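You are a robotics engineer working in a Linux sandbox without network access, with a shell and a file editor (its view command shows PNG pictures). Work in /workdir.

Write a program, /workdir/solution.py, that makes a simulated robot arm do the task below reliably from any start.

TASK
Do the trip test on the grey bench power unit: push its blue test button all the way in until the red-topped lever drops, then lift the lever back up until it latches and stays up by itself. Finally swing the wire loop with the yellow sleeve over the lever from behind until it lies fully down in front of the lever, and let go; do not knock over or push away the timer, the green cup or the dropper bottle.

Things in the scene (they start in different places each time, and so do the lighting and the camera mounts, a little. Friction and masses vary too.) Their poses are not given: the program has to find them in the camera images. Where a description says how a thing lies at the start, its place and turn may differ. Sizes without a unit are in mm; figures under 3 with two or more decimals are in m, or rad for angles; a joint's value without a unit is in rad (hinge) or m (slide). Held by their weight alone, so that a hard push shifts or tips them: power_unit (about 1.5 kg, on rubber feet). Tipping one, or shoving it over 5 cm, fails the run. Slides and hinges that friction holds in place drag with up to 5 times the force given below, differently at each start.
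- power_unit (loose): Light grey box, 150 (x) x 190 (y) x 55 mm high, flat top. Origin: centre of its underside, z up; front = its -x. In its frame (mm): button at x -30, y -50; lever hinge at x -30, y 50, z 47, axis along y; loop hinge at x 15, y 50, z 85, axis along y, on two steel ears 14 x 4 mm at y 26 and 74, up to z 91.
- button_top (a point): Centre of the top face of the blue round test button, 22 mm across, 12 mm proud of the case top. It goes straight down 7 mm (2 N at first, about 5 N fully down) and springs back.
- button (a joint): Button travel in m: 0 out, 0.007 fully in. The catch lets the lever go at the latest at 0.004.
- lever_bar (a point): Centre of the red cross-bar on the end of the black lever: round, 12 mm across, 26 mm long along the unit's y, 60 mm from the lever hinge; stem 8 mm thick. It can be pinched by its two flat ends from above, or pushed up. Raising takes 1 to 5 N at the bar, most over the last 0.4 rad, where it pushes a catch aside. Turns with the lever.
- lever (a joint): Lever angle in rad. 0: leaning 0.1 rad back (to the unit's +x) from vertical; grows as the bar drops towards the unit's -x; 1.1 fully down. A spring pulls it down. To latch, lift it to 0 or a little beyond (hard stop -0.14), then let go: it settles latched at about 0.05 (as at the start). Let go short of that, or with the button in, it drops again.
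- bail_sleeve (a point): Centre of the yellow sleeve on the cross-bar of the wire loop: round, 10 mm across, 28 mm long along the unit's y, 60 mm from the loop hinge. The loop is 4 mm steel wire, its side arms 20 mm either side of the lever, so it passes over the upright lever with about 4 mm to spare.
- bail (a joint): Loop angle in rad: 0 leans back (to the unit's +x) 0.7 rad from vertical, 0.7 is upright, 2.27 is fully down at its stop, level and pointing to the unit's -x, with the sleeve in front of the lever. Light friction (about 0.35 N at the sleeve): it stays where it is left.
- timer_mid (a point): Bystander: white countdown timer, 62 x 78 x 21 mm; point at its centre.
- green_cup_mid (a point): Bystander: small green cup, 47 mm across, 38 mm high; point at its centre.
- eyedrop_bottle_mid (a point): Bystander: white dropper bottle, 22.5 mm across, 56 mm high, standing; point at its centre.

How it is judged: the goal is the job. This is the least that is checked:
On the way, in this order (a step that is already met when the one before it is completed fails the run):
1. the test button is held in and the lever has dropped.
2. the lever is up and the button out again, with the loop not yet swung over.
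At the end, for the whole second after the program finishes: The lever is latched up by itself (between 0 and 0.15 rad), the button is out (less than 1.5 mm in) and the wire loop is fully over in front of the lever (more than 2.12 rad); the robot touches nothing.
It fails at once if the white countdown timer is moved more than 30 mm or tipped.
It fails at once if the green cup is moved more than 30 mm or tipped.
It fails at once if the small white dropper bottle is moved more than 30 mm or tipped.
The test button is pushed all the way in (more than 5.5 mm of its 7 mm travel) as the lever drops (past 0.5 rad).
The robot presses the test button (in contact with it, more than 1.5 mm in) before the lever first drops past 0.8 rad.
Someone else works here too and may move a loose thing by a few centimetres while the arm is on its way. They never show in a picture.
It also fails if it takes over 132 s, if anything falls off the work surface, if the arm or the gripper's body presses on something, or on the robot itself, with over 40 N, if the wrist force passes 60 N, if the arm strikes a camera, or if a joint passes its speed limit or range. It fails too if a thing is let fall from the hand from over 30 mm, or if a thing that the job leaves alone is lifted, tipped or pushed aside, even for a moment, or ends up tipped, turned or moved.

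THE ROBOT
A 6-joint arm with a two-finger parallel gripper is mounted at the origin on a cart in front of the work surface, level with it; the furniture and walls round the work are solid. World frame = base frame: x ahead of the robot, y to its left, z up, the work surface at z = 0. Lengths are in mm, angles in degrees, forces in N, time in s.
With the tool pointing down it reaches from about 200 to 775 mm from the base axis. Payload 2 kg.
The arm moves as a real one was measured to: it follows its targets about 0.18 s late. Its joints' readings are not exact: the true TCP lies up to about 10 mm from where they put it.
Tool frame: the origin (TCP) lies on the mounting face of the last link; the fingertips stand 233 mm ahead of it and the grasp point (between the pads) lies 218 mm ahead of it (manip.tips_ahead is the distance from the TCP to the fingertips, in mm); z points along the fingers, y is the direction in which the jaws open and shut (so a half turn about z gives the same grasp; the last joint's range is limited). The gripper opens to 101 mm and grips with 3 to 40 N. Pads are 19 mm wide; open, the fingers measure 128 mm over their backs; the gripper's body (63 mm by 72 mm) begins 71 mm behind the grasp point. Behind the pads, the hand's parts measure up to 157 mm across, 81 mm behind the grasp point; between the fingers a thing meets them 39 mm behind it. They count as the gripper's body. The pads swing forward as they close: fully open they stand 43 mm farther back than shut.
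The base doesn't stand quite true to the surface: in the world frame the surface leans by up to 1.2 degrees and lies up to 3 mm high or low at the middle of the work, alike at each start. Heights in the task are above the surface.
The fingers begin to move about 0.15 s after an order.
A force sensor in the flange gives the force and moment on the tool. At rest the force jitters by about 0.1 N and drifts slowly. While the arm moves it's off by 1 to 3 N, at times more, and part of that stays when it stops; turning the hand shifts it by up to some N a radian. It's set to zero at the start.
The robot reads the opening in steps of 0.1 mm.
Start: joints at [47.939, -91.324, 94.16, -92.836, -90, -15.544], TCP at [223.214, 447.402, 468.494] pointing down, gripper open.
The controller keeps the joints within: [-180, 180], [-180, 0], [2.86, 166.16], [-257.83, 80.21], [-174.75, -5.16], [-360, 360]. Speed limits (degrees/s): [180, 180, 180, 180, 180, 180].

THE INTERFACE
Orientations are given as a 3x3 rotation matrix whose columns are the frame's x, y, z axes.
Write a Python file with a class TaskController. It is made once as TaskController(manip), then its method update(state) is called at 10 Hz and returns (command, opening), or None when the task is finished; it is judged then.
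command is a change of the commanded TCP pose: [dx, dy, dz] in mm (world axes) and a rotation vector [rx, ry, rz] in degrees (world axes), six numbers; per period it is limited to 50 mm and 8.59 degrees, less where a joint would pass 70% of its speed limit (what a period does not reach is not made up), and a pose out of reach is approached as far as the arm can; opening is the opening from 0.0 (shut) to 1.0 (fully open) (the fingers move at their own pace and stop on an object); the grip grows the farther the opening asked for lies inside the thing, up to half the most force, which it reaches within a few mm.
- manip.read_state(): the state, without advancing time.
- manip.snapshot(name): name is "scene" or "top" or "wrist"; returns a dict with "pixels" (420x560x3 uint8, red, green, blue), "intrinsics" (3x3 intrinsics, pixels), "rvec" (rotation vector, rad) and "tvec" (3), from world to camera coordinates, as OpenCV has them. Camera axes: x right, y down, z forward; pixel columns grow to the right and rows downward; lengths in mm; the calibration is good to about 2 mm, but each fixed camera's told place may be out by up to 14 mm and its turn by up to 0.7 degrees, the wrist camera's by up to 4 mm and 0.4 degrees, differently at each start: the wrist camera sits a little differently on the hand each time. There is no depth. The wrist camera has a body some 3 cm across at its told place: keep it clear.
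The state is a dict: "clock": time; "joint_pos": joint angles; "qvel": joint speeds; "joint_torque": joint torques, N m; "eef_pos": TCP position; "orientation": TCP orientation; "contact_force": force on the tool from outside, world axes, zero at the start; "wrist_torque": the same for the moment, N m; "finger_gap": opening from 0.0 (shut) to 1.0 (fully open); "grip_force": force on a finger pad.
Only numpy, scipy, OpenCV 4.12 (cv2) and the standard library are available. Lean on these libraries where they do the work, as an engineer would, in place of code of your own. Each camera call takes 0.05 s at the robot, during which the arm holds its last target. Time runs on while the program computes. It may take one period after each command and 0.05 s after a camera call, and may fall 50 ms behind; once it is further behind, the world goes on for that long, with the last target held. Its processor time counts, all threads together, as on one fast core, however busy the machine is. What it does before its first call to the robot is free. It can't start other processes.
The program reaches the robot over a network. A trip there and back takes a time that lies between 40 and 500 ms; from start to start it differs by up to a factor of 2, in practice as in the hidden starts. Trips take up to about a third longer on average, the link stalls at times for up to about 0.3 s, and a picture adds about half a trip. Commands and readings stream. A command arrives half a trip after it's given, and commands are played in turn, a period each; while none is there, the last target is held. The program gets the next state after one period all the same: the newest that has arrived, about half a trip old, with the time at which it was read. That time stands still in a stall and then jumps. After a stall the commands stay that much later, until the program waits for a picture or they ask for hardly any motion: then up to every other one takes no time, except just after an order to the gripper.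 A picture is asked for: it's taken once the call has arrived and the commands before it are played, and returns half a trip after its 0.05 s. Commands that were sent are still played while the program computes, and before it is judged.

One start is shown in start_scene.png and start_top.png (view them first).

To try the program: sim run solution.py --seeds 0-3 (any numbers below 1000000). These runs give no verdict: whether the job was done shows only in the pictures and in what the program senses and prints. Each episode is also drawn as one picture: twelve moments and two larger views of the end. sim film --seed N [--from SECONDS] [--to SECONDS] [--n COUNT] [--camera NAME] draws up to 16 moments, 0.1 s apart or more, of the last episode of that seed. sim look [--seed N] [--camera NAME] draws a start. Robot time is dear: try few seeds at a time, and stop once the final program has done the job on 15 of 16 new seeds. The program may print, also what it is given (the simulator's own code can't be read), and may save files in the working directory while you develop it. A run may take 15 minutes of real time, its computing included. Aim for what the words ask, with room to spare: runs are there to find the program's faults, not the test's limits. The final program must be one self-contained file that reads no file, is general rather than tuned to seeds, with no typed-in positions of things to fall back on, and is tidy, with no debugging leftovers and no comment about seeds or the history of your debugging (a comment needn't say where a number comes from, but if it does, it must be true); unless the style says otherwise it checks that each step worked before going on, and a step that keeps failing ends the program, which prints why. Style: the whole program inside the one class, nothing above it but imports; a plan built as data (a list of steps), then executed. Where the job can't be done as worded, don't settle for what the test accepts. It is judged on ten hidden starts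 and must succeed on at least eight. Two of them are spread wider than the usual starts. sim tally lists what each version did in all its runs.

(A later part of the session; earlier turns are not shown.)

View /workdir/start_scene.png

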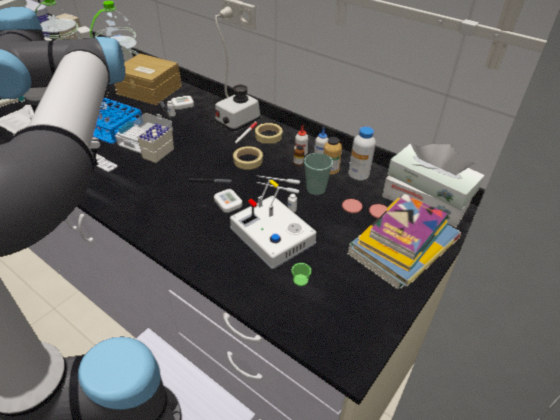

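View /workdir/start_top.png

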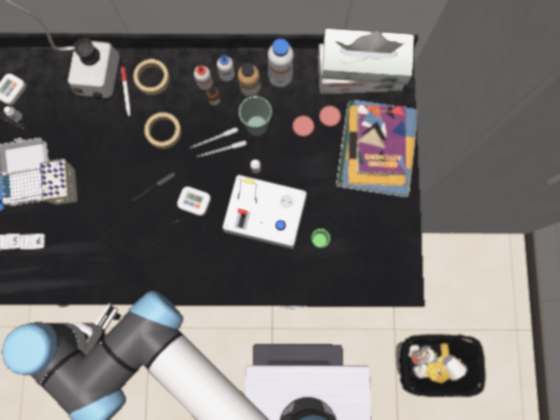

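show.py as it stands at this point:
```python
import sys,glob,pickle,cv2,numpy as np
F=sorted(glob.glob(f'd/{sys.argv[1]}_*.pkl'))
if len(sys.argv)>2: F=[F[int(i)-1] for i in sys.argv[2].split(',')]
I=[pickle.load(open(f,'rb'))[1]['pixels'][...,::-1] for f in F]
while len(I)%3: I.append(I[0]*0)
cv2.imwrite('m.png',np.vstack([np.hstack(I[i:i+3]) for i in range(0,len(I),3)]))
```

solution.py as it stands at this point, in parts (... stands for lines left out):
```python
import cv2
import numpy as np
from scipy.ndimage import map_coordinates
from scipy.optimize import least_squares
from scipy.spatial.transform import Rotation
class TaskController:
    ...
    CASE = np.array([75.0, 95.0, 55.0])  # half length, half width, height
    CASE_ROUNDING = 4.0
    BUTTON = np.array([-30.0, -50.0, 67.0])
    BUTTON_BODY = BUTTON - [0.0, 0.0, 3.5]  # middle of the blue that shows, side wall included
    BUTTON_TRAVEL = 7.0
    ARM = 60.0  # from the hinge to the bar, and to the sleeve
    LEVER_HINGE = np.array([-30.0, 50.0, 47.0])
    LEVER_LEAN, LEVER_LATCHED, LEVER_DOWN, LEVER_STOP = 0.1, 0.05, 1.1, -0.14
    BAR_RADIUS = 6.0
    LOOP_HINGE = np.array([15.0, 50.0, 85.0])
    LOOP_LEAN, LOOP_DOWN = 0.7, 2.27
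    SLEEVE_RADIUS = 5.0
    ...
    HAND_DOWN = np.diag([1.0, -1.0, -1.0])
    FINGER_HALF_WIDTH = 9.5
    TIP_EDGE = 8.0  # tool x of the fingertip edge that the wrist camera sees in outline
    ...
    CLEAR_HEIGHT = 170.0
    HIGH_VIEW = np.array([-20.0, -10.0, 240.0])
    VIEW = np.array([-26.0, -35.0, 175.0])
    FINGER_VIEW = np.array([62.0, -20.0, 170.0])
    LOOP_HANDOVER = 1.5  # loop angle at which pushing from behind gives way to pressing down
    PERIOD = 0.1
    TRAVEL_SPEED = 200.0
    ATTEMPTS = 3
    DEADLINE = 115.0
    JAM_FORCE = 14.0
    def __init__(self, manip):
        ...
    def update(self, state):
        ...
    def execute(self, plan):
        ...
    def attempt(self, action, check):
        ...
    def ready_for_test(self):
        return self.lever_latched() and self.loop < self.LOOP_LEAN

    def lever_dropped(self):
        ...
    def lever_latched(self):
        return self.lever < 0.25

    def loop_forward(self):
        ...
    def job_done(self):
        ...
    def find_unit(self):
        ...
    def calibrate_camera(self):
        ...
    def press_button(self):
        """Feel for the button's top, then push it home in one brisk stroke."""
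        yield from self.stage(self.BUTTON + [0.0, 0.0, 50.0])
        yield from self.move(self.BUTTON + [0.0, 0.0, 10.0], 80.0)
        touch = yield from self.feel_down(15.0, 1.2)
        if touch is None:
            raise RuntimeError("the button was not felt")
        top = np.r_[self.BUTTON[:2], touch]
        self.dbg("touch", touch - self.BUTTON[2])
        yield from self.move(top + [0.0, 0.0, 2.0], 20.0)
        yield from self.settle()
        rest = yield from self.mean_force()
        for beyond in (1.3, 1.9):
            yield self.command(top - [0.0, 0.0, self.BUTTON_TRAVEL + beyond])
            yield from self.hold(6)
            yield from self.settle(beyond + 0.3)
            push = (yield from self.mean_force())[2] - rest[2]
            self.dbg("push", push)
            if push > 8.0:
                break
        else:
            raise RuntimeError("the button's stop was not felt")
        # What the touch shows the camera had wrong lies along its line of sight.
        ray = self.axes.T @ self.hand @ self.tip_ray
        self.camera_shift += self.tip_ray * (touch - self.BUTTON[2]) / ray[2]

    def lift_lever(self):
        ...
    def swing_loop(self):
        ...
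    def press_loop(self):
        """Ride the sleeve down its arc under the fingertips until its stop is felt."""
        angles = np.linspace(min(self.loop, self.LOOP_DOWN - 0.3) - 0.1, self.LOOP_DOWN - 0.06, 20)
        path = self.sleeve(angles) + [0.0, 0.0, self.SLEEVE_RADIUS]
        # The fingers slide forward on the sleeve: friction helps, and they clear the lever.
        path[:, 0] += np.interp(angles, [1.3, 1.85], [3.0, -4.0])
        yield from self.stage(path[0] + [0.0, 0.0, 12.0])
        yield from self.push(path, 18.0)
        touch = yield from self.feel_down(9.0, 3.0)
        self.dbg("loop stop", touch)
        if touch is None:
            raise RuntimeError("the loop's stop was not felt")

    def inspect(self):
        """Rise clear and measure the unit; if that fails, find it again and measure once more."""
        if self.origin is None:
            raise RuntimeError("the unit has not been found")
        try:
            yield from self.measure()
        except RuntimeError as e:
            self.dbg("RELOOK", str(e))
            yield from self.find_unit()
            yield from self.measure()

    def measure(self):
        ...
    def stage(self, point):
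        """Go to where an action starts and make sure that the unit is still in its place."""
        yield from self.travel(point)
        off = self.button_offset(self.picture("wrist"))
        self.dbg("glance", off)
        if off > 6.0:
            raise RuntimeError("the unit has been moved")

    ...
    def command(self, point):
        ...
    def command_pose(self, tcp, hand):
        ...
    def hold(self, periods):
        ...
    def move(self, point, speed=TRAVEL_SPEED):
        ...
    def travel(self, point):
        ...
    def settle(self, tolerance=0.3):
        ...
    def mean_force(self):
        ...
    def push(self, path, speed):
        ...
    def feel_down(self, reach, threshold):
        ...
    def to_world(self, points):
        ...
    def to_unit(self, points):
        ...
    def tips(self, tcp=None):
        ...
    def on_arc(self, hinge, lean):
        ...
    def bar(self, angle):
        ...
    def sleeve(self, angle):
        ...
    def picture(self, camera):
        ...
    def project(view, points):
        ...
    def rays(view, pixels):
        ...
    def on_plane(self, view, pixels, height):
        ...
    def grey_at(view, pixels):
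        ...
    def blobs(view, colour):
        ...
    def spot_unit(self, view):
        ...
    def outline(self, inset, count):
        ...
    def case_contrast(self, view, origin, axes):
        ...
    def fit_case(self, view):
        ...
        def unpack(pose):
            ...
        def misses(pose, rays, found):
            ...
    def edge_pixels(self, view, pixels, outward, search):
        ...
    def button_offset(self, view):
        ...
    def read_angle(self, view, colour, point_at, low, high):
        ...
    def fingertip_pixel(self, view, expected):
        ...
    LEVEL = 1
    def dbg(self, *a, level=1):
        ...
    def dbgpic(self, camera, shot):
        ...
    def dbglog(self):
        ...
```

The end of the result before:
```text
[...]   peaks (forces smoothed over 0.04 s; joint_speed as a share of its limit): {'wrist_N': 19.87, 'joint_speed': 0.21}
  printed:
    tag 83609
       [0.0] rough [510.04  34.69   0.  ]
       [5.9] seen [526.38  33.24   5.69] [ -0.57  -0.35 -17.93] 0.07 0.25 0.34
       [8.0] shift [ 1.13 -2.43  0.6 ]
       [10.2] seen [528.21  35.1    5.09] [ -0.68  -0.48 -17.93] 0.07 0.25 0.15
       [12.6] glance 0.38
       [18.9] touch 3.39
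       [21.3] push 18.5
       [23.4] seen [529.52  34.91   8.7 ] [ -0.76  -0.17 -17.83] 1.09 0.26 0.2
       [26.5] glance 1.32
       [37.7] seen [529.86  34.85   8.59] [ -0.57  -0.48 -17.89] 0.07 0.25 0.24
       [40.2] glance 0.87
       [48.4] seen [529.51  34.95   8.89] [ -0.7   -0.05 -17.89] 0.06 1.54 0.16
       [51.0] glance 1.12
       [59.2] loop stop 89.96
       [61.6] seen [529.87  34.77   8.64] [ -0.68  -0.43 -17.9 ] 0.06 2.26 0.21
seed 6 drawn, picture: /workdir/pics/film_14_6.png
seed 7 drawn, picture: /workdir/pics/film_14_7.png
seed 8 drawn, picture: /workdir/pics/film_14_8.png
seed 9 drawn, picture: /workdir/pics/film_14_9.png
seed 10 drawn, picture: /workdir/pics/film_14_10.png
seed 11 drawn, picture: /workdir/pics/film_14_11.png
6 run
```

```bash
cd /workdir; cp solution.py debug_version.py; python3 - <<'E'
import re
s=open('solution.py').read()
s=s[:s.index("\n    # DEBUG")]
s=''.join(l for l in s.splitlines(True) if 'self.dbg' not in l)
def rep(a,b):
    global s
    assert s.count(a)==1,a
    s=s.replace(a,b)
rep("except RuntimeError as e:","except RuntimeError:")
rep("""        off = self.button_offset(self.picture("wrist"))
        if off > 6.0:""","""        if self.button_offset(self.picture("wrist")) > 6.0:""")
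rep("self.loop < self.LOOP_LEAN","not self.loop_forward()")
rep("self.lever < 0.25","self.lever < 0.15")
rep("""            push = (yield from self.mean_force())[2] - rest[2]
            if push > 8.0:""","""            force = (yield from self.mean_force()) - rest
            if force[2] > 8.0:""")
rep("""        touch = yield from self.feel_down(9.0, 3.0)
        if touch is None:""","""        if (yield from self.feel_down(9.0, 3.0)) is None:""")
rep("        plan = [\n","        plan = [  # name, action, what must be seen afterwards\n")
rep("        for beyond in (1.3, 1.9):\n","        for beyond in (1.3, 1.9):  # aim just past the stop; the arm gives\n")
open('solution.py','w').write(s)
open('inject.py','w').write(s.replace("class TaskController","class Base")+'''

class TaskController(Base):
    n = 0
    def find_unit(self):
        if self.origin is None:
            self.origin, self.axes = self.spot_unit(self.picture("top"))
            self.origin = self.origin + [45, -20, 0]
        yield from super().find_unit()
    def stage(self, point):
        self.n += 1
        if self.n == 1: self.origin = self.origin + [40, -15, 0]
        if self.n == 4: self.origin = self.origin + [-30, 25, 0]
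        yield from super().stage(point)
        if self.n == 2: self.origin = self.origin + [38, 0, 0]
''')
E
sim run inject.py --seeds 12; cat solution.py
```

```text
seed 12: ran (120.04 s)
  peaks (forces smoothed over 0.04 s; joint_speed as a share of its limit): {'wrist_N': 17.63, 'joint_speed': 0.18}
  printed:
      6.2 s  find the unit: done
     11.3 s  calibrate the wrist camera: done
     21.8 s  press the test button, attempt 1: the unit has been moved
     44.9 s  press the test button, attempt 2: the button was not felt
     63.3 s  press the test button: done
     75.1 s  lift the lever, attempt 1: the unit has been moved
     90.5 s  lift the lever: done
    102.8 s  swing the loop forward: done
    117.6 s  press the loop down: done
seed 12 drawn, picture: /workdir/pics/film_15_12.png
1 run
import cv2
import numpy as np
from scipy.ndimage import map_coordinates
from scipy.optimize import least_squares
from scipy.spatial.transform import Rotation


class TaskController:
    """Trip test on the power unit, done with the shut fingers as a pushing tool.

    Lengths are in mm, angles in rad, forces in N. Points are in the unit's
    frame unless named otherwise. Actions are generators that yield one command
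    per period and raise RuntimeError when something is not as it should be.
    """

    # The power unit.
    CASE = np.array([75.0, 95.0, 55.0])  # half length, half width, height
    CASE_ROUNDING = 4.0
    BUTTON = np.array([-30.0, -50.0, 67.0])
    BUTTON_BODY = BUTTON - [0.0, 0.0, 3.5]  # middle of the blue that shows, side wall included
    BUTTON_TRAVEL = 7.0
    ARM = 60.0  # from the hinge to the bar, and to the sleeve
    LEVER_HINGE = np.array([-30.0, 50.0, 47.0])
    LEVER_LEAN, LEVER_LATCHED, LEVER_DOWN, LEVER_STOP = 0.1, 0.05, 1.1, -0.14
    BAR_RADIUS = 6.0
    LOOP_HINGE = np.array([15.0, 50.0, 85.0])
    LOOP_LEAN, LOOP_DOWN = 0.7, 2.27
    SLEEVE_RADIUS = 5.0

    # The hand.
    HAND_DOWN = np.diag([1.0, -1.0, -1.0])
    FINGER_HALF_WIDTH = 9.5
    TIP_EDGE = 8.0  # tool x of the fingertip edge that the wrist camera sees in outline

    # Places for the fingertips.
    CLEAR_HEIGHT = 170.0
    HIGH_VIEW = np.array([-20.0, -10.0, 240.0])
    VIEW = np.array([-26.0, -35.0, 175.0])
    FINGER_VIEW = np.array([62.0, -20.0, 170.0])
    LOOP_HANDOVER = 1.5  # loop angle at which pushing from behind gives way to pressing down

    PERIOD = 0.1
    TRAVEL_SPEED = 200.0
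    ATTEMPTS = 3
    DEADLINE = 115.0
    JAM_FORCE = 14.0

    def __init__(self, manip):
        self.manip = manip
        self.state = manip.read_state()
        self.tcp = np.array(self.state["eef_pos"], float)  # as commanded
        self.hand = np.array(self.state["orientation"], float)
        self.origin = self.axes = None  # the unit's pose in the world
        self.lever = self.loop = None  # angles as last seen
        self.camera_shift = np.zeros(3)  # wrist camera's true less told place, tool frame
        self.tip_ray = None  # from the wrist camera to the fingertips, tool frame
        self.lift_angle = self.LEVER_STOP / 2  # how far the lever is to be pushed
        plan = [  # name, action, what must be seen afterwards
            ("find the unit", self.find_unit, None),
            ("calibrate the wrist camera", self.calibrate_camera, self.ready_for_test),
            ("press the test button", self.press_button, self.lever_dropped),
            ("lift the lever", self.lift_lever, self.lever_latched),
            ("swing the loop forward", self.swing_loop, self.loop_forward),
            ("press the loop down", self.press_loop, self.job_done),
        ]
        self.commands = self.execute(plan)

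    def update(self, state):
        self.state = state
        return next(self.commands, None)

    def execute(self, plan):
        """Run each step, look at the result, and retry a step that did not work."""
        for name, action, check in plan:
            for attempt in range(1, self.ATTEMPTS + 1):
                if self.state["clock"] > self.DEADLINE:
                    print(f"Stopped: no time left to {name}.")
                    return
                problem = yield from self.attempt(action, check)
                if problem is None:
                    print(f"{self.state['clock']:5.1f} s  {name}: done")
                    break
                print(f"{self.state['clock']:5.1f} s  {name}, attempt {attempt}: {problem}")
            else:
                print(f"Stopped: could not {name}: {problem}.")
                return

    def attempt(self, action, check):
        """One try at a step; returns what went wrong, or None."""
        problem = None
        for part in (action, self.inspect):
            try:
                yield from part()
            except RuntimeError as error:
                problem = problem or str(error)
        if problem is None and check is not None and not check():
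            problem = f"the lever is at {self.lever:.2f} rad and the loop at {self.loop:.2f} rad"
        return problem

    # ------------------------------------------------------------------ checks

    def ready_for_test(self):
        return self.lever_latched() and not self.loop_forward()

    def lever_dropped(self):
        return self.lever > 0.8

    def lever_latched(self):
        return self.lever < 0.15

    def loop_forward(self):
        return self.loop > self.LOOP_HANDOVER - 0.2

    def job_done(self):
        return self.lever_latched() and self.loop > self.LOOP_DOWN - 0.12

    # ------------------------------------------------------------------- steps

    def find_unit(self):
        """Spot the unit from the top camera, then from well above it with the wrist camera."""
        if self.origin is None:
            self.origin, self.axes = self.spot_unit(self.picture("top"))
        yield from self.move(self.HIGH_VIEW, 300.0)
        yield from self.settle()
        self.origin, self.axes = self.spot_unit(self.picture("wrist"))

    def calibrate_camera(self):
        """Shift the wrist camera's told place so that the fingertips appear where they are."""
        yield from self.move(self.FINGER_VIEW)
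        yield from self.settle()
        view = self.picture("wrist")
        tip = self.tcp + self.hand @ [self.TIP_EDGE, 0.0, self.manip.tips_ahead]
        ray = self.rays(view, self.fingertip_pixel(view, self.project(view, tip)))
        miss = tip - view["centre"]
        miss -= ray * (miss @ ray)
        if np.linalg.norm(miss) > 10.0:
            raise RuntimeError("the fingertips are not where the camera should see them")
        self.camera_shift += self.hand.T @ miss
        self.tip_ray = self.hand.T @ ray

    def press_button(self):
        """Feel for the button's top, then push it home in one brisk stroke."""
        yield from self.stage(self.BUTTON + [0.0, 0.0, 50.0])
        yield from self.move(self.BUTTON + [0.0, 0.0, 10.0], 80.0)
        touch = yield from self.feel_down(15.0, 1.2)
        if touch is None:
            raise RuntimeError("the button was not felt")
        top = np.r_[self.BUTTON[:2], touch]
        yield from self.move(top + [0.0, 0.0, 2.0], 20.0)
        yield from self.settle()
        rest = yield from self.mean_force()
        for beyond in (1.3, 1.9):  # aim just past the stop; the arm gives
            yield self.command(top - [0.0, 0.0, self.BUTTON_TRAVEL + beyond])
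            yield from self.hold(6)
            yield from self.settle(beyond + 0.3)
            force = (yield from self.mean_force()) - rest
            if force[2] > 8.0:
                break
        else:
            raise RuntimeError("the button's stop was not felt")
        # What the touch shows the camera had wrong lies along its line of sight.
        ray = self.axes.T @ self.hand @ self.tip_ray
        self.camera_shift += self.tip_ray * (touch - self.BUTTON[2]) / ray[2]

    def lift_lever(self):
        """Push the bar up its arc from the front, to between the latch and the hard stop."""
        angles = np.linspace(self.LEVER_DOWN, self.lift_angle, 30)
        path = self.bar(angles) - [self.BAR_RADIUS + self.FINGER_HALF_WIDTH, 0.0, 0.0]
        # The fingers rise faster than the bar at first, so that friction helps to lift it.
        path[:, 2] -= np.interp(angles, [0.0, 0.6, self.LEVER_DOWN], [9.0, 11.0, 18.0])
        start = path[0] - [8.0, 0.0, 0.0]
        yield from self.stage(np.r_[start[:2], 120.0])
        yield from self.move(start, 80.0)
        yield from self.push(path, 20.0)
        yield from self.settle(1.0)
        self.lift_angle -= 0.03  # a retry goes a little farther
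        yield from self.move(path[-1] - [15.0, 0.0, 0.0], 25.0)

    def swing_loop(self):
        """Push the sleeve from behind, over the top and on until it is above the lever."""
        if self.loop_forward():
            return
        angles = np.linspace(self.loop, self.LOOP_HANDOVER, 30)
        path = self.sleeve(angles) + [self.SLEEVE_RADIUS + self.FINGER_HALF_WIDTH, 0.0, 0.0]
        # The fingers rise with the sleeve, then sink with it, but stay above the lever.
        path[:, 2] -= np.interp(angles, [0.0, 0.7, 1.1, self.LOOP_HANDOVER], [13.0, 7.0, 6.0, 7.0])
        start = path[0] + [9.0, 0.0, 0.0]
        yield from self.stage(np.r_[start[:2], self.CLEAR_HEIGHT])
        yield from self.move(start, 80.0)
        yield from self.push(path, 28.0)
        yield from self.move(path[-1] + [6.0, 0.0, 4.0], 30.0)

    def press_loop(self):
        """Ride the sleeve down its arc under the fingertips until its stop is felt."""
        angles = np.linspace(min(self.loop, self.LOOP_DOWN - 0.3) - 0.1, self.LOOP_DOWN - 0.06, 20)
        path = self.sleeve(angles) + [0.0, 0.0, self.SLEEVE_RADIUS]
        # The fingers slide forward on the sleeve: friction helps, and they clear the lever.
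        path[:, 0] += np.interp(angles, [1.3, 1.85], [3.0, -4.0])
        yield from self.stage(path[0] + [0.0, 0.0, 12.0])
        yield from self.push(path, 18.0)
        if (yield from self.feel_down(9.0, 3.0)) is None:
            raise RuntimeError("the loop's stop was not felt")

    def inspect(self):
        """Rise clear and measure the unit; if that fails, find it again and measure once more."""
        if self.origin is None:
            raise RuntimeError("the unit has not been found")
        try:
            yield from self.measure()
        except RuntimeError:
            yield from self.find_unit()
            yield from self.measure()

    def measure(self):
        """From the viewing place, measure the unit's pose and its lever's and loop's angles."""
        yield from self.travel(self.VIEW)
        view = self.picture("wrist")
        self.origin, self.axes = self.spot_unit(view)
        if np.linalg.norm((self.tips() - self.VIEW)[:2]) > 12.0:
            raise RuntimeError("the unit has been moved")
        self.origin, self.axes = self.fit_case(view)
        if self.button_offset(view) > 4.0:
            raise RuntimeError("the button does not match the case's outline")
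        self.lever = self.read_angle(view, "red", self.bar, self.LEVER_STOP, self.LEVER_DOWN)
        self.loop = self.read_angle(view, "yellow", self.sleeve, -0.2, self.LOOP_DOWN + 0.1)

    def stage(self, point):
        """Go to where an action starts and make sure that the unit is still in its place."""
        yield from self.travel(point)
        if self.button_offset(self.picture("wrist")) > 6.0:
            raise RuntimeError("the unit has been moved")

    # ------------------------------------------------------------------ motion

    def command(self, point):
        """One period's command towards a fingertip point, with the hand square to the unit."""
        hand = self.axes @ self.HAND_DOWN
        return self.command_pose(self.to_world(point) - hand[:, 2] * self.manip.tips_ahead, hand)

    def command_pose(self, tcp, hand):
        turn = Rotation.from_matrix(hand @ self.hand.T).as_rotvec(degrees=True)
        change = np.r_[tcp - self.tcp, turn]
        self.tcp, self.hand = tcp, hand
        return change, 0.0

    def hold(self, periods):
        for _ in range(periods):
            yield self.command_pose(self.tcp, self.hand)

    def move(self, point, speed=TRAVEL_SPEED):
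        """Straight move with a smooth start and stop; speed is the peak."""
        hand = self.axes @ self.HAND_DOWN
        tcp_from, hand_from = self.tcp, self.hand
        shift = self.to_world(point) - hand[:, 2] * self.manip.tips_ahead - tcp_from
        turn = Rotation.from_matrix(hand @ hand_from.T).as_rotvec()
        duration = 1.5 * max(np.linalg.norm(shift) / speed, np.linalg.norm(turn) / 0.9)
        for t in np.linspace(0.0, 1.0, int(duration / self.PERIOD) + 3)[1:]:
            share = t * t * (3.0 - 2.0 * t)
            yield self.command_pose(tcp_from + share * shift,
                                    Rotation.from_rotvec(share * turn).as_matrix() @ hand_from)

    def travel(self, point):
        """Go to a point up, across and down, clear of the lever and the loop, and settle."""
        here = self.tips()
        if here[2] < self.CLEAR_HEIGHT - 5.0:
            yield from self.move(np.r_[here[:2], self.CLEAR_HEIGHT])
        yield from self.move(np.r_[point[:2], max(point[2], self.CLEAR_HEIGHT)])
        if point[2] < self.CLEAR_HEIGHT:
            yield from self.move(point, 150.0)
        yield from self.settle()

    def settle(self, tolerance=0.3):
        """Wait until the readings show the arm at its target."""
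        for _ in range(30):
            yield from self.hold(1)
            if np.linalg.norm(self.state["eef_pos"] - self.tcp) < tolerance:
                return
        self.tcp = np.array(self.state["eef_pos"], float)
        self.hand = np.array(self.state["orientation"], float)
        raise RuntimeError("the arm does not reach its target")

    def mean_force(self):
        """The force on the tool along the unit's axes, averaged while the arm holds."""
        samples = []
        for _ in range(3):
            yield from self.hold(1)
            samples.append(self.state["contact_force"])
        return self.axes.T @ np.mean(samples, axis=0)

    def push(self, path, speed):
        """Follow a path at an even speed; back off along it if something jams."""
        yield from self.settle()
        rest = yield from self.mean_force()
        path = np.vstack([self.tips(), path])
        along = np.r_[0.0, np.cumsum(np.linalg.norm(np.diff(path, axis=0), axis=1))]
        stops = np.linspace(0.0, along[-1], int(along[-1] / (speed * self.PERIOD)) + 2)
        points = np.column_stack([np.interp(stops, along, axis) for axis in path.T])
        for i, point in enumerate(points):
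            yield self.command(point)
            force = self.axes.T @ self.state["contact_force"] - rest
            if np.linalg.norm(force) > self.JAM_FORCE:
                for back in points[i::-2][:8]:
                    yield self.command(back)
                raise RuntimeError("the push met too much resistance")

    def feel_down(self, reach, threshold):
        """Creep down until the force rises; returns the fingertips' height there, or None.

        The target never leads the reported position by much, which bounds the
        overshoot however late the readings come.
        """
        yield from self.settle()
        rest = yield from self.mean_force()
        pad_rest = self.state["grip_force"]
        point = self.tips()
        floor = point[2] - reach
        free = point[2]
        for _ in range(150):
            height = self.tips(self.state["eef_pos"])[2]
            rise = (self.axes.T @ self.state["contact_force"] - rest)[2]
            if rise > threshold and self.state["grip_force"] - pad_rest > threshold / 4:
                return (height + free) / 2
            if height < floor + 0.2:
                break
            free = height
            point[2] = max(point[2] - 0.25, height - 1.3, floor)
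            yield self.command(point)
        return None

    # ---------------------------------------------------------------- geometry

    def to_world(self, points):
        return np.asarray(points) @ self.axes.T + self.origin

    def to_unit(self, points):
        return (np.asarray(points) - self.origin) @ self.axes

    def tips(self, tcp=None):
        """Where the fingertips are for a TCP position, by default the commanded one."""
        tcp = self.tcp if tcp is None else tcp
        return self.to_unit(tcp + self.hand[:, 2] * self.manip.tips_ahead)

    def on_arc(self, hinge, lean):
        return hinge + self.ARM * np.stack([np.sin(lean), 0.0 * lean, np.cos(lean)], axis=-1)

    def bar(self, angle):
        return self.on_arc(self.LEVER_HINGE, self.LEVER_LEAN - angle)

    def sleeve(self, angle):
        return self.on_arc(self.LOOP_HINGE, self.LOOP_LEAN - angle)

    # ------------------------------------------------------------------ vision

    def picture(self, camera):
        shot = self.manip.snapshot(camera)
        rotation = Rotation.from_rotvec(np.ravel(shot["rvec"])).as_matrix()
        centre = -rotation.T @ np.ravel(shot["tvec"])
        if camera == "wrist":
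            centre = centre + self.hand @ self.camera_shift
        rgb = cv2.GaussianBlur(shot["pixels"], (0, 0), 0.6)
        return {"centre": centre, "matrix": shot["intrinsics"] @ rotation,
                "hsv": cv2.cvtColor(rgb, cv2.COLOR_RGB2HSV),
                "grey": rgb.min(axis=2).astype(np.float32)}

    @staticmethod
    def project(view, points):
        pixels = (points - view["centre"]) @ view["matrix"].T
        return pixels[..., :2] / pixels[..., 2:]

    @staticmethod
    def rays(view, pixels):
        rays = np.insert(pixels, 2, 1.0, axis=-1) @ np.linalg.inv(view["matrix"]).T
        return rays / np.linalg.norm(rays, axis=-1, keepdims=True)

    def on_plane(self, view, pixels, height):
        """World points at a given height that appear at these pixels."""
        rays = self.rays(view, pixels)
        return view["centre"] + rays * (height - view["centre"][2]) / rays[..., 2:]

    @staticmethod
    def grey_at(view, pixels):
        return map_coordinates(view["grey"], [pixels[..., 1], pixels[..., 0]], order=1, cval=np.nan)

    @staticmethod
    def blobs(view, colour):
        """Centres of the patches of a colour, largest first."""
        first, last = {"blue": (100, 125), "red": (170, 188), "yellow": (19, 35)}[colour]
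        hue, saturation, value = cv2.split(view["hsv"])
        mask = ((hue.astype(int) - first) % 180 <= last - first) & (saturation > 80) & (value > 65)
        contours, _ = cv2.findContours(mask.astype(np.uint8), cv2.RETR_EXTERNAL, cv2.CHAIN_APPROX_SIMPLE)
        hulls = sorted((cv2.moments(cv2.convexHull(c)) for c in contours), key=lambda m: -m["m00"])
        centres = [(m["m10"] / m["m00"], m["m01"] / m["m00"]) for m in hulls[:30] if m["m00"] >= 4.0]
        return np.reshape(centres, (-1, 2))

    def spot_unit(self, view):
        """Rough pose: the blue and red patches that best place the light case on the dark bench."""
        level = 0.0 if self.origin is None else self.origin[2]
        guesses = []
        for button in self.on_plane(view, self.blobs(view, "blue"), level + self.BUTTON_BODY[2]):
            turns = [] if self.axes is None else [self.axes]
            for angle in (self.LEVER_LATCHED, self.LEVER_DOWN):
                bar = self.bar(angle)
                model = (bar - self.BUTTON)[:2]
                for seen in (self.on_plane(view, self.blobs(view, "red"), level + bar[2]) - button)[:, :2]:
                    if abs(np.linalg.norm(seen) - np.linalg.norm(model)) < 15.0:
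                        yaw = np.arctan2(seen[1], seen[0]) - np.arctan2(model[1], model[0])
                        turns.append(Rotation.from_euler("z", yaw).as_matrix())
            guesses += [(button - axes @ self.BUTTON_BODY, axes) for axes in turns]
        scores = [self.case_contrast(view, *guess) for guess in guesses]
        if max(scores, default=0.0) < 0.45:
            raise RuntimeError("the power unit is not in the picture")
        return guesses[int(np.argmax(scores))]

    def outline(self, inset, count):
        """Points along the four sides of the case top, and each side's outward normal."""
        normals = np.repeat([[1.0, 0, 0], [0, 1.0, 0], [-1.0, 0, 0], [0, -1.0, 0]], count, axis=0)
        spread = np.tile(np.linspace(-0.85, 0.85, count), 4)[:, None]
        points = (normals + spread * np.cross([0.0, 0.0, 1.0], normals)) * (self.CASE - inset)
        return points + [0.0, 0.0, self.CASE[2]], normals

    def case_contrast(self, view, origin, axes):
        """Share of the outline that is light just inside and dark just outside."""
        inside, outside = (
            self.grey_at(view, self.project(view, self.outline(inset, 12)[0] @ axes.T + origin))
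            for inset in (9.0, -12.0))
        return np.mean((inside > 80.0) & (outside < 0.5 * inside))

    def fit_case(self, view):
        """Exact pose: the lines of sight to the case's outline must graze its rounded edges."""
        cores, normals = self.outline(self.CASE_ROUNDING, 40)
        cores[:, 2] -= self.CASE_ROUNDING
        rim = cores + self.CASE_ROUNDING * normals
        sides = np.cross([0.0, 0.0, 1.0], normals)

        def unpack(pose):
            return pose[:3], Rotation.from_euler("xyz", pose[3:]).as_matrix()

        def misses(pose, rays, found):
            origin, axes = unpack(pose)
            across = np.cross(rays @ axes, sides[found])
            across /= np.linalg.norm(across, axis=1, keepdims=True)
            reach = (view["centre"] - origin) @ axes - cores[found]
            leaning = 40.0 * pose[3:5]  # the bench is close to level
            return np.r_[np.sum(reach * across, axis=1) - self.CASE_ROUNDING, leaning]

        pose = np.r_[self.origin, Rotation.from_matrix(self.axes).as_euler("xyz")]
        for search in (14.0, 6.0, 3.0):
            origin, axes = unpack(pose)
            pixels = self.project(view, rim @ axes.T + origin)
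            outward = self.project(view, (rim + normals) @ axes.T + origin) - pixels
            edges, found = self.edge_pixels(view, pixels, outward, search)
            fit = least_squares(misses, pose, args=(self.rays(view, edges), found), loss="cauchy",
                                f_scale=search / 10.0, x_scale=[1, 1, 1, 0.01, 0.01, 0.01], max_nfev=20)
            pose = fit.x
        if np.mean(found) * np.mean(np.abs(fit.fun) < 1.0) < 0.6 or np.abs(pose[3:5]).max() > 0.05:
            raise RuntimeError("the case's outline does not fit")
        return unpack(pose)

    def edge_pixels(self, view, pixels, outward, search):
        """The sharpest fall from light to dark near each pixel, and which pixels have one."""
        outward = outward / np.linalg.norm(outward, axis=1, keepdims=True)
        steps = np.arange(-search, search + 0.1, 0.25)
        scans = pixels[:, None] + steps[:, None] * outward[:, None]
        profiles = np.log(self.grey_at(view, scans) + 40.0)
        fall = np.nan_to_num(profiles[:, :-6] - profiles[:, 6:])
        found = fall.max(axis=1) > 0.25
        return scans[np.arange(len(scans)), fall.argmax(axis=1) + 3][found], found

    def button_offset(self, view):
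        """How far the button is seen from where the unit's known pose puts it."""
        button = self.to_world(self.BUTTON_BODY)
        seen = self.on_plane(view, self.blobs(view, "blue"), button[2])
        return np.linalg.norm(seen - button, axis=1).min(initial=np.inf)

    def read_angle(self, view, colour, point_at, low, high):
        """The hinge angle that puts a part on its patch of colour."""
        angles = np.arange(low, high, 0.005)
        track = self.project(view, self.to_world(point_at(angles)))
        for centre in self.blobs(view, colour):
            distances = np.linalg.norm(track - centre, axis=1)
            if distances.min() < 15.0:
                return angles[distances.argmin()]
        raise RuntimeError(f"the {colour} part cannot be seen")

    def fingertip_pixel(self, view, expected):
        """Middle of the shut fingers' end, which shows black against the case."""
        left, top = np.round(expected).astype(int) - [55, 25]
        window = view["grey"][top:top + 50, left:left + 110]
        dark = window < (np.percentile(window, 80) + np.percentile(window, 5)) / 2
        _, labels = cv2.connectedComponents(dark.astype(np.uint8))
        fingers = dark & (labels == labels[-1, 55])
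        rows = np.flatnonzero(fingers.sum(axis=1) > 25)
        if len(rows) == 0 or not 0 < rows[0] < 42:
            raise RuntimeError("the fingertips cannot be made out")
        columns = np.nonzero(fingers[rows[0] + 3:rows[0] + 7])[1]
        if not 40 < np.ptp(columns) < 70:
            raise RuntimeError("the fingertips cannot be made out")
        return np.array([left + columns.mean(), top + rows[0] - 0.5])
```

```bash
cd /workdir; python3 show.py 109631 4,10,13; python3 - <<'E'
import pickle,cv2,numpy as np
st,d=pickle.load(open('probe.pkl','rb'))
cv2.imwrite('a.png',np.hstack([cv2.resize(d['scene']['pixels'][110:250,250:390,::-1],None,fx=5,fy=5),cv2.resize(d['top']['pixels'][60:200,200:340,::-1],None,fx=5,fy=5)]))
E
```

View /workdir/m.png

View /workdir/a.png

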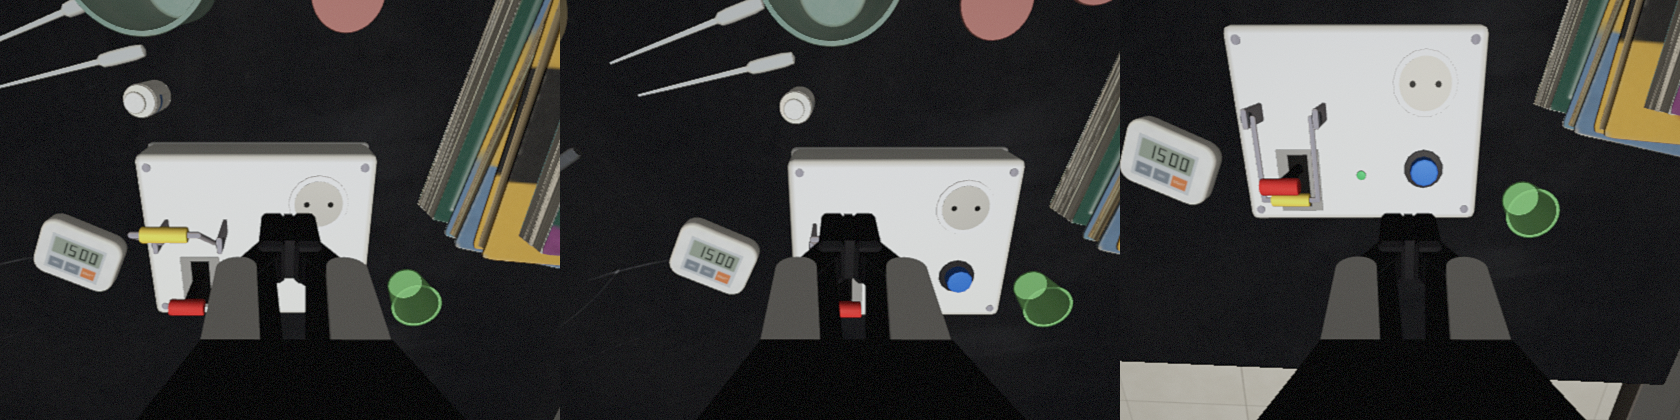

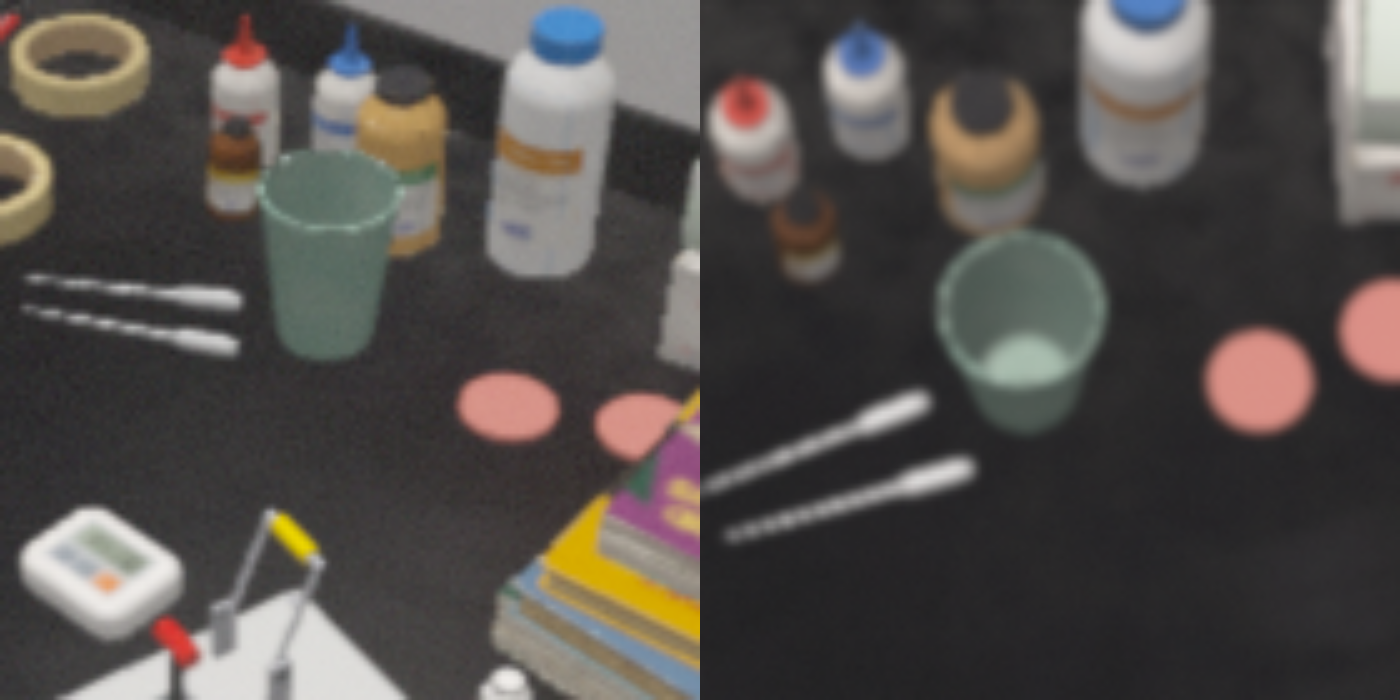

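```bash
cd /workdir; sed -i 's/"""Exact pose: /"""Refined pose: /' solution.py; sim run solution.py --seeds 100-107 > f1.txt; grep -v -e 'find the unit: done' -e 'camera: done' -e printed f1.txt
```

```text
seed 100: ran (63.86 s)
  peaks (forces smoothed over 0.04 s; joint_speed as a share of its limit): {'wrist_N': 16.83, 'joint_speed': 0.18}
     23.7 s  press the test button: done
     37.8 s  lift the lever: done
     48.5 s  swing the loop forward: done
     61.8 s  press the loop down: done
seed 101: ran (66.91 s)
  peaks (forces smoothed over 0.04 s; joint_speed as a share of its limit): {'wrist_N': 15.67, 'joint_speed': 0.18}
     25.6 s  press the test button: done
     40.0 s  lift the lever: done
     51.2 s  swing the loop forward: done
     64.7 s  press the loop down: done
seed 102: ran (73.13 s)
  peaks (forces smoothed over 0.04 s; joint_speed as a share of its limit): {'wrist_N': 16.71, 'joint_speed': 0.19}
     28.0 s  press the test button: done
     44.0 s  lift the lever: done
     55.9 s  swing the loop forward: done
     70.7 s  press the loop down: done
seed 103: ran (68.42 s)
  peaks (forces smoothed over 0.04 s; joint_speed as a share of its limit): {'wrist_N': 19.19, 'joint_speed': 0.24}
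     25.4 s  press the test button: done
     40.0 s  lift the lever: done
     51.7 s  swing the loop forward: done
     66.2 s  press the loop down: done
seed 104: ran (70.38 s)
  peaks (forces smoothed over 0.04 s; joint_speed as a share of its limit): {'wrist_N': 19.88, 'joint_speed': 0.17}
     26.7 s  press the test button: done
     41.8 s  lift the lever: done
     53.6 s  swing the loop forward: done
     68.1 s  press the loop down: done
seed 105: ran (76.15 s)
  peaks (forces smoothed over 0.04 s; joint_speed as a share of its limit): {'wrist_N': 19.2, 'joint_speed': 0.17}
     29.9 s  press the test button: done
     45.7 s  lift the lever: done
     58.1 s  swing the loop forward: done
     73.6 s  press the loop down: done
seed 106: ran (71.71 s)
  peaks (forces smoothed over 0.04 s; joint_speed as a share of its limit): {'wrist_N': 17.87, 'joint_speed': 0.2}
     27.6 s  press the test button: done
     42.8 s  lift the lever: done
     54.4 s  swing the loop forward: done
     69.4 s  press the loop down: done
seed 107: ran (65.83 s)
  peaks (forces smoothed over 0.04 s; joint_speed as a share of its limit): {'wrist_N': 17.37, 'joint_speed': 0.19}
     24.2 s  press the test button: done
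     38.6 s  lift the lever: done
     50.1 s  swing the loop forward: done
     63.6 s  press the loop down: done
seed 100 drawn, picture: /workdir/pics/film_23_100.png
seed 101 drawn, picture: /workdir/pics/film_23_101.png
seed 102 drawn, picture: /workdir/pics/film_23_102.png
seed 103 drawn, picture: /workdir/pics/film_23_103.png
seed 104 drawn, picture: /workdir/pics/film_23_104.png
seed 105 drawn, picture: /workdir/pics/film_23_105.png
seed 106 drawn, picture: /workdir/pics/film_23_106.png
seed 107 drawn, picture: /workdir/pics/film_23_107.png
8 run
```

```bash
cd /workdir; sim run solution.py --seeds 108-115 > f2.txt; grep -e seed.*ran -e peaks -e attempt -e Stopped -e 'loop down' -e -i -e fail f2.txt; grep -c ': done' f2.txt; python3 - <<'E'
import cv2,glob,numpy as np
I=[cv2.resize(cv2.imread(glob.glob(f'pics/film_*_{s}.png')[0])[675:,:600],(480,360)) for s in range(100,116)]
cv2.imwrite('m.png',np.vstack([np.hstack(I[i:i+4]) for i in range(0,16,4)]))
E
sim tally
```

View /workdir/m.png

```text
seed 108: ran (63.31 s)
  peaks (forces smoothed over 0.04 s; joint_speed as a share of its limit): {'wrist_N': 20.39, 'joint_speed': 0.18}
     61.2 s  press the loop down: done
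seed 109: ran (64.3 s)
  peaks (forces smoothed over 0.04 s; joint_speed as a share of its limit): {'wrist_N': 16.37, 'joint_speed': 0.18}
     62.3 s  press the loop down: done
seed 110: ran (66.37 s)
  peaks (forces smoothed over 0.04 s; joint_speed as a share of its limit): {'wrist_N': 19.68, 'joint_speed': 0.2}
     64.3 s  press the loop down: done
seed 111: ran (76.85 s)
  peaks (forces smoothed over 0.04 s; joint_speed as a share of its limit): {'wrist_N': 14.71, 'joint_speed': 0.19}
     74.4 s  press the loop down: done
seed 112: ran (71.47 s)
  peaks (forces smoothed over 0.04 s; joint_speed as a share of its limit): {'wrist_N': 19.11, 'joint_speed': 0.16}
     69.2 s  press the loop down: done
seed 113: ran (70.08 s)
  peaks (forces smoothed over 0.04 s; joint_speed as a share of its limit): {'wrist_N': 17.31, 'joint_speed': 0.2}
     67.9 s  press the loop down: done
seed 114: ran (66.98 s)
  peaks (forces smoothed over 0.04 s; joint_speed as a share of its limit): {'wrist_N': 18.31, 'joint_speed': 0.18}
     64.8 s  press the loop down: done
seed 115: ran (66.94 s)
  peaks (forces smoothed over 0.04 s; joint_speed as a share of its limit): {'wrist_N': 17.86, 'joint_speed': 0.2}
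     64.8 s  press the loop down: done
48
version 1, probe.py: 1 runs, on seeds 0; peak wrist force 0 N, highest fall 0 mm, largest shift of a thing to be left alone 0 mm
version 2, probe.py: 1 runs, on seeds 0; peak wrist force 48 N, highest fall 0 mm, largest shift of a thing to be left alone 0 mm
version 3, solution.py: 1 runs, on seeds 1; peak wrist force 1 N, highest fall 0 mm, largest shift of a thing to be left alone 0 mm
version 4, solution.py: 1 runs, on seeds 1; peak wrist force 12 N, highest fall 0 mm, largest shift of a thing to be left alone 0 mm
version 5, solution.py: 4 runs, on seeds 2-5; peak wrist force 14 N, highest fall 0 mm, largest shift of a thing to be left alone 0 mm
version 6, solution.py: 6 runs, on seeds 6-11; peak wrist force 20 N, highest fall 0 mm, largest shift of a thing to be left alone 0 mm
version 7, inject.py: 1 runs, on seeds 12; peak wrist force 18 N, highest fall 0 mm, largest shift of a thing to be left alone 0 mm
version 8, solution.py as it stands: 16 runs, on seeds 100-115; peak wrist force 20 N, highest fall 0 mm, largest shift of a thing to be left alone 0 mm
```

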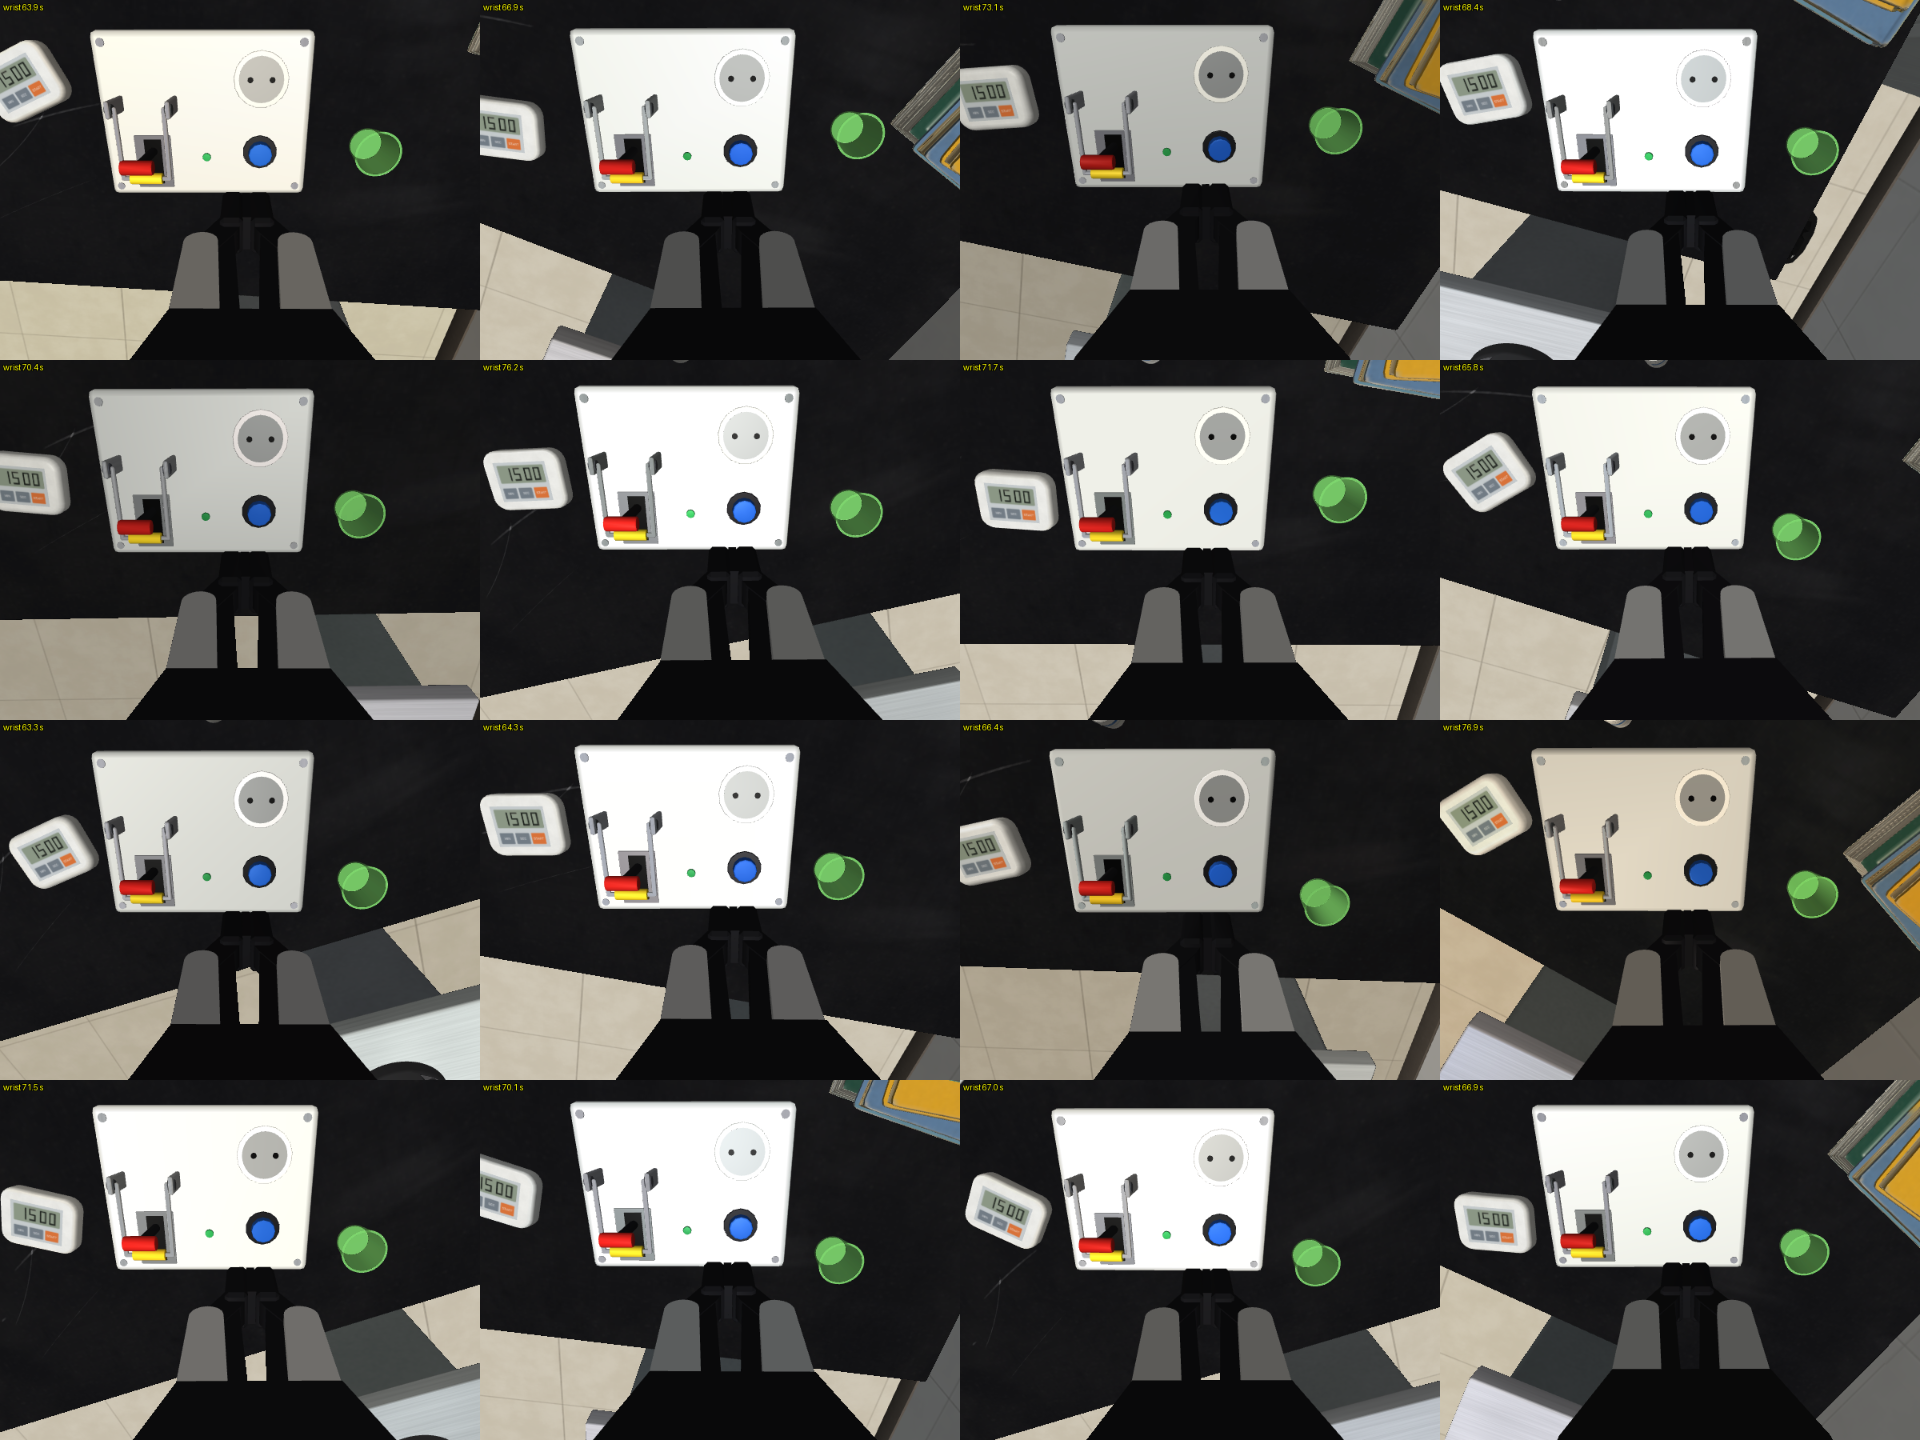

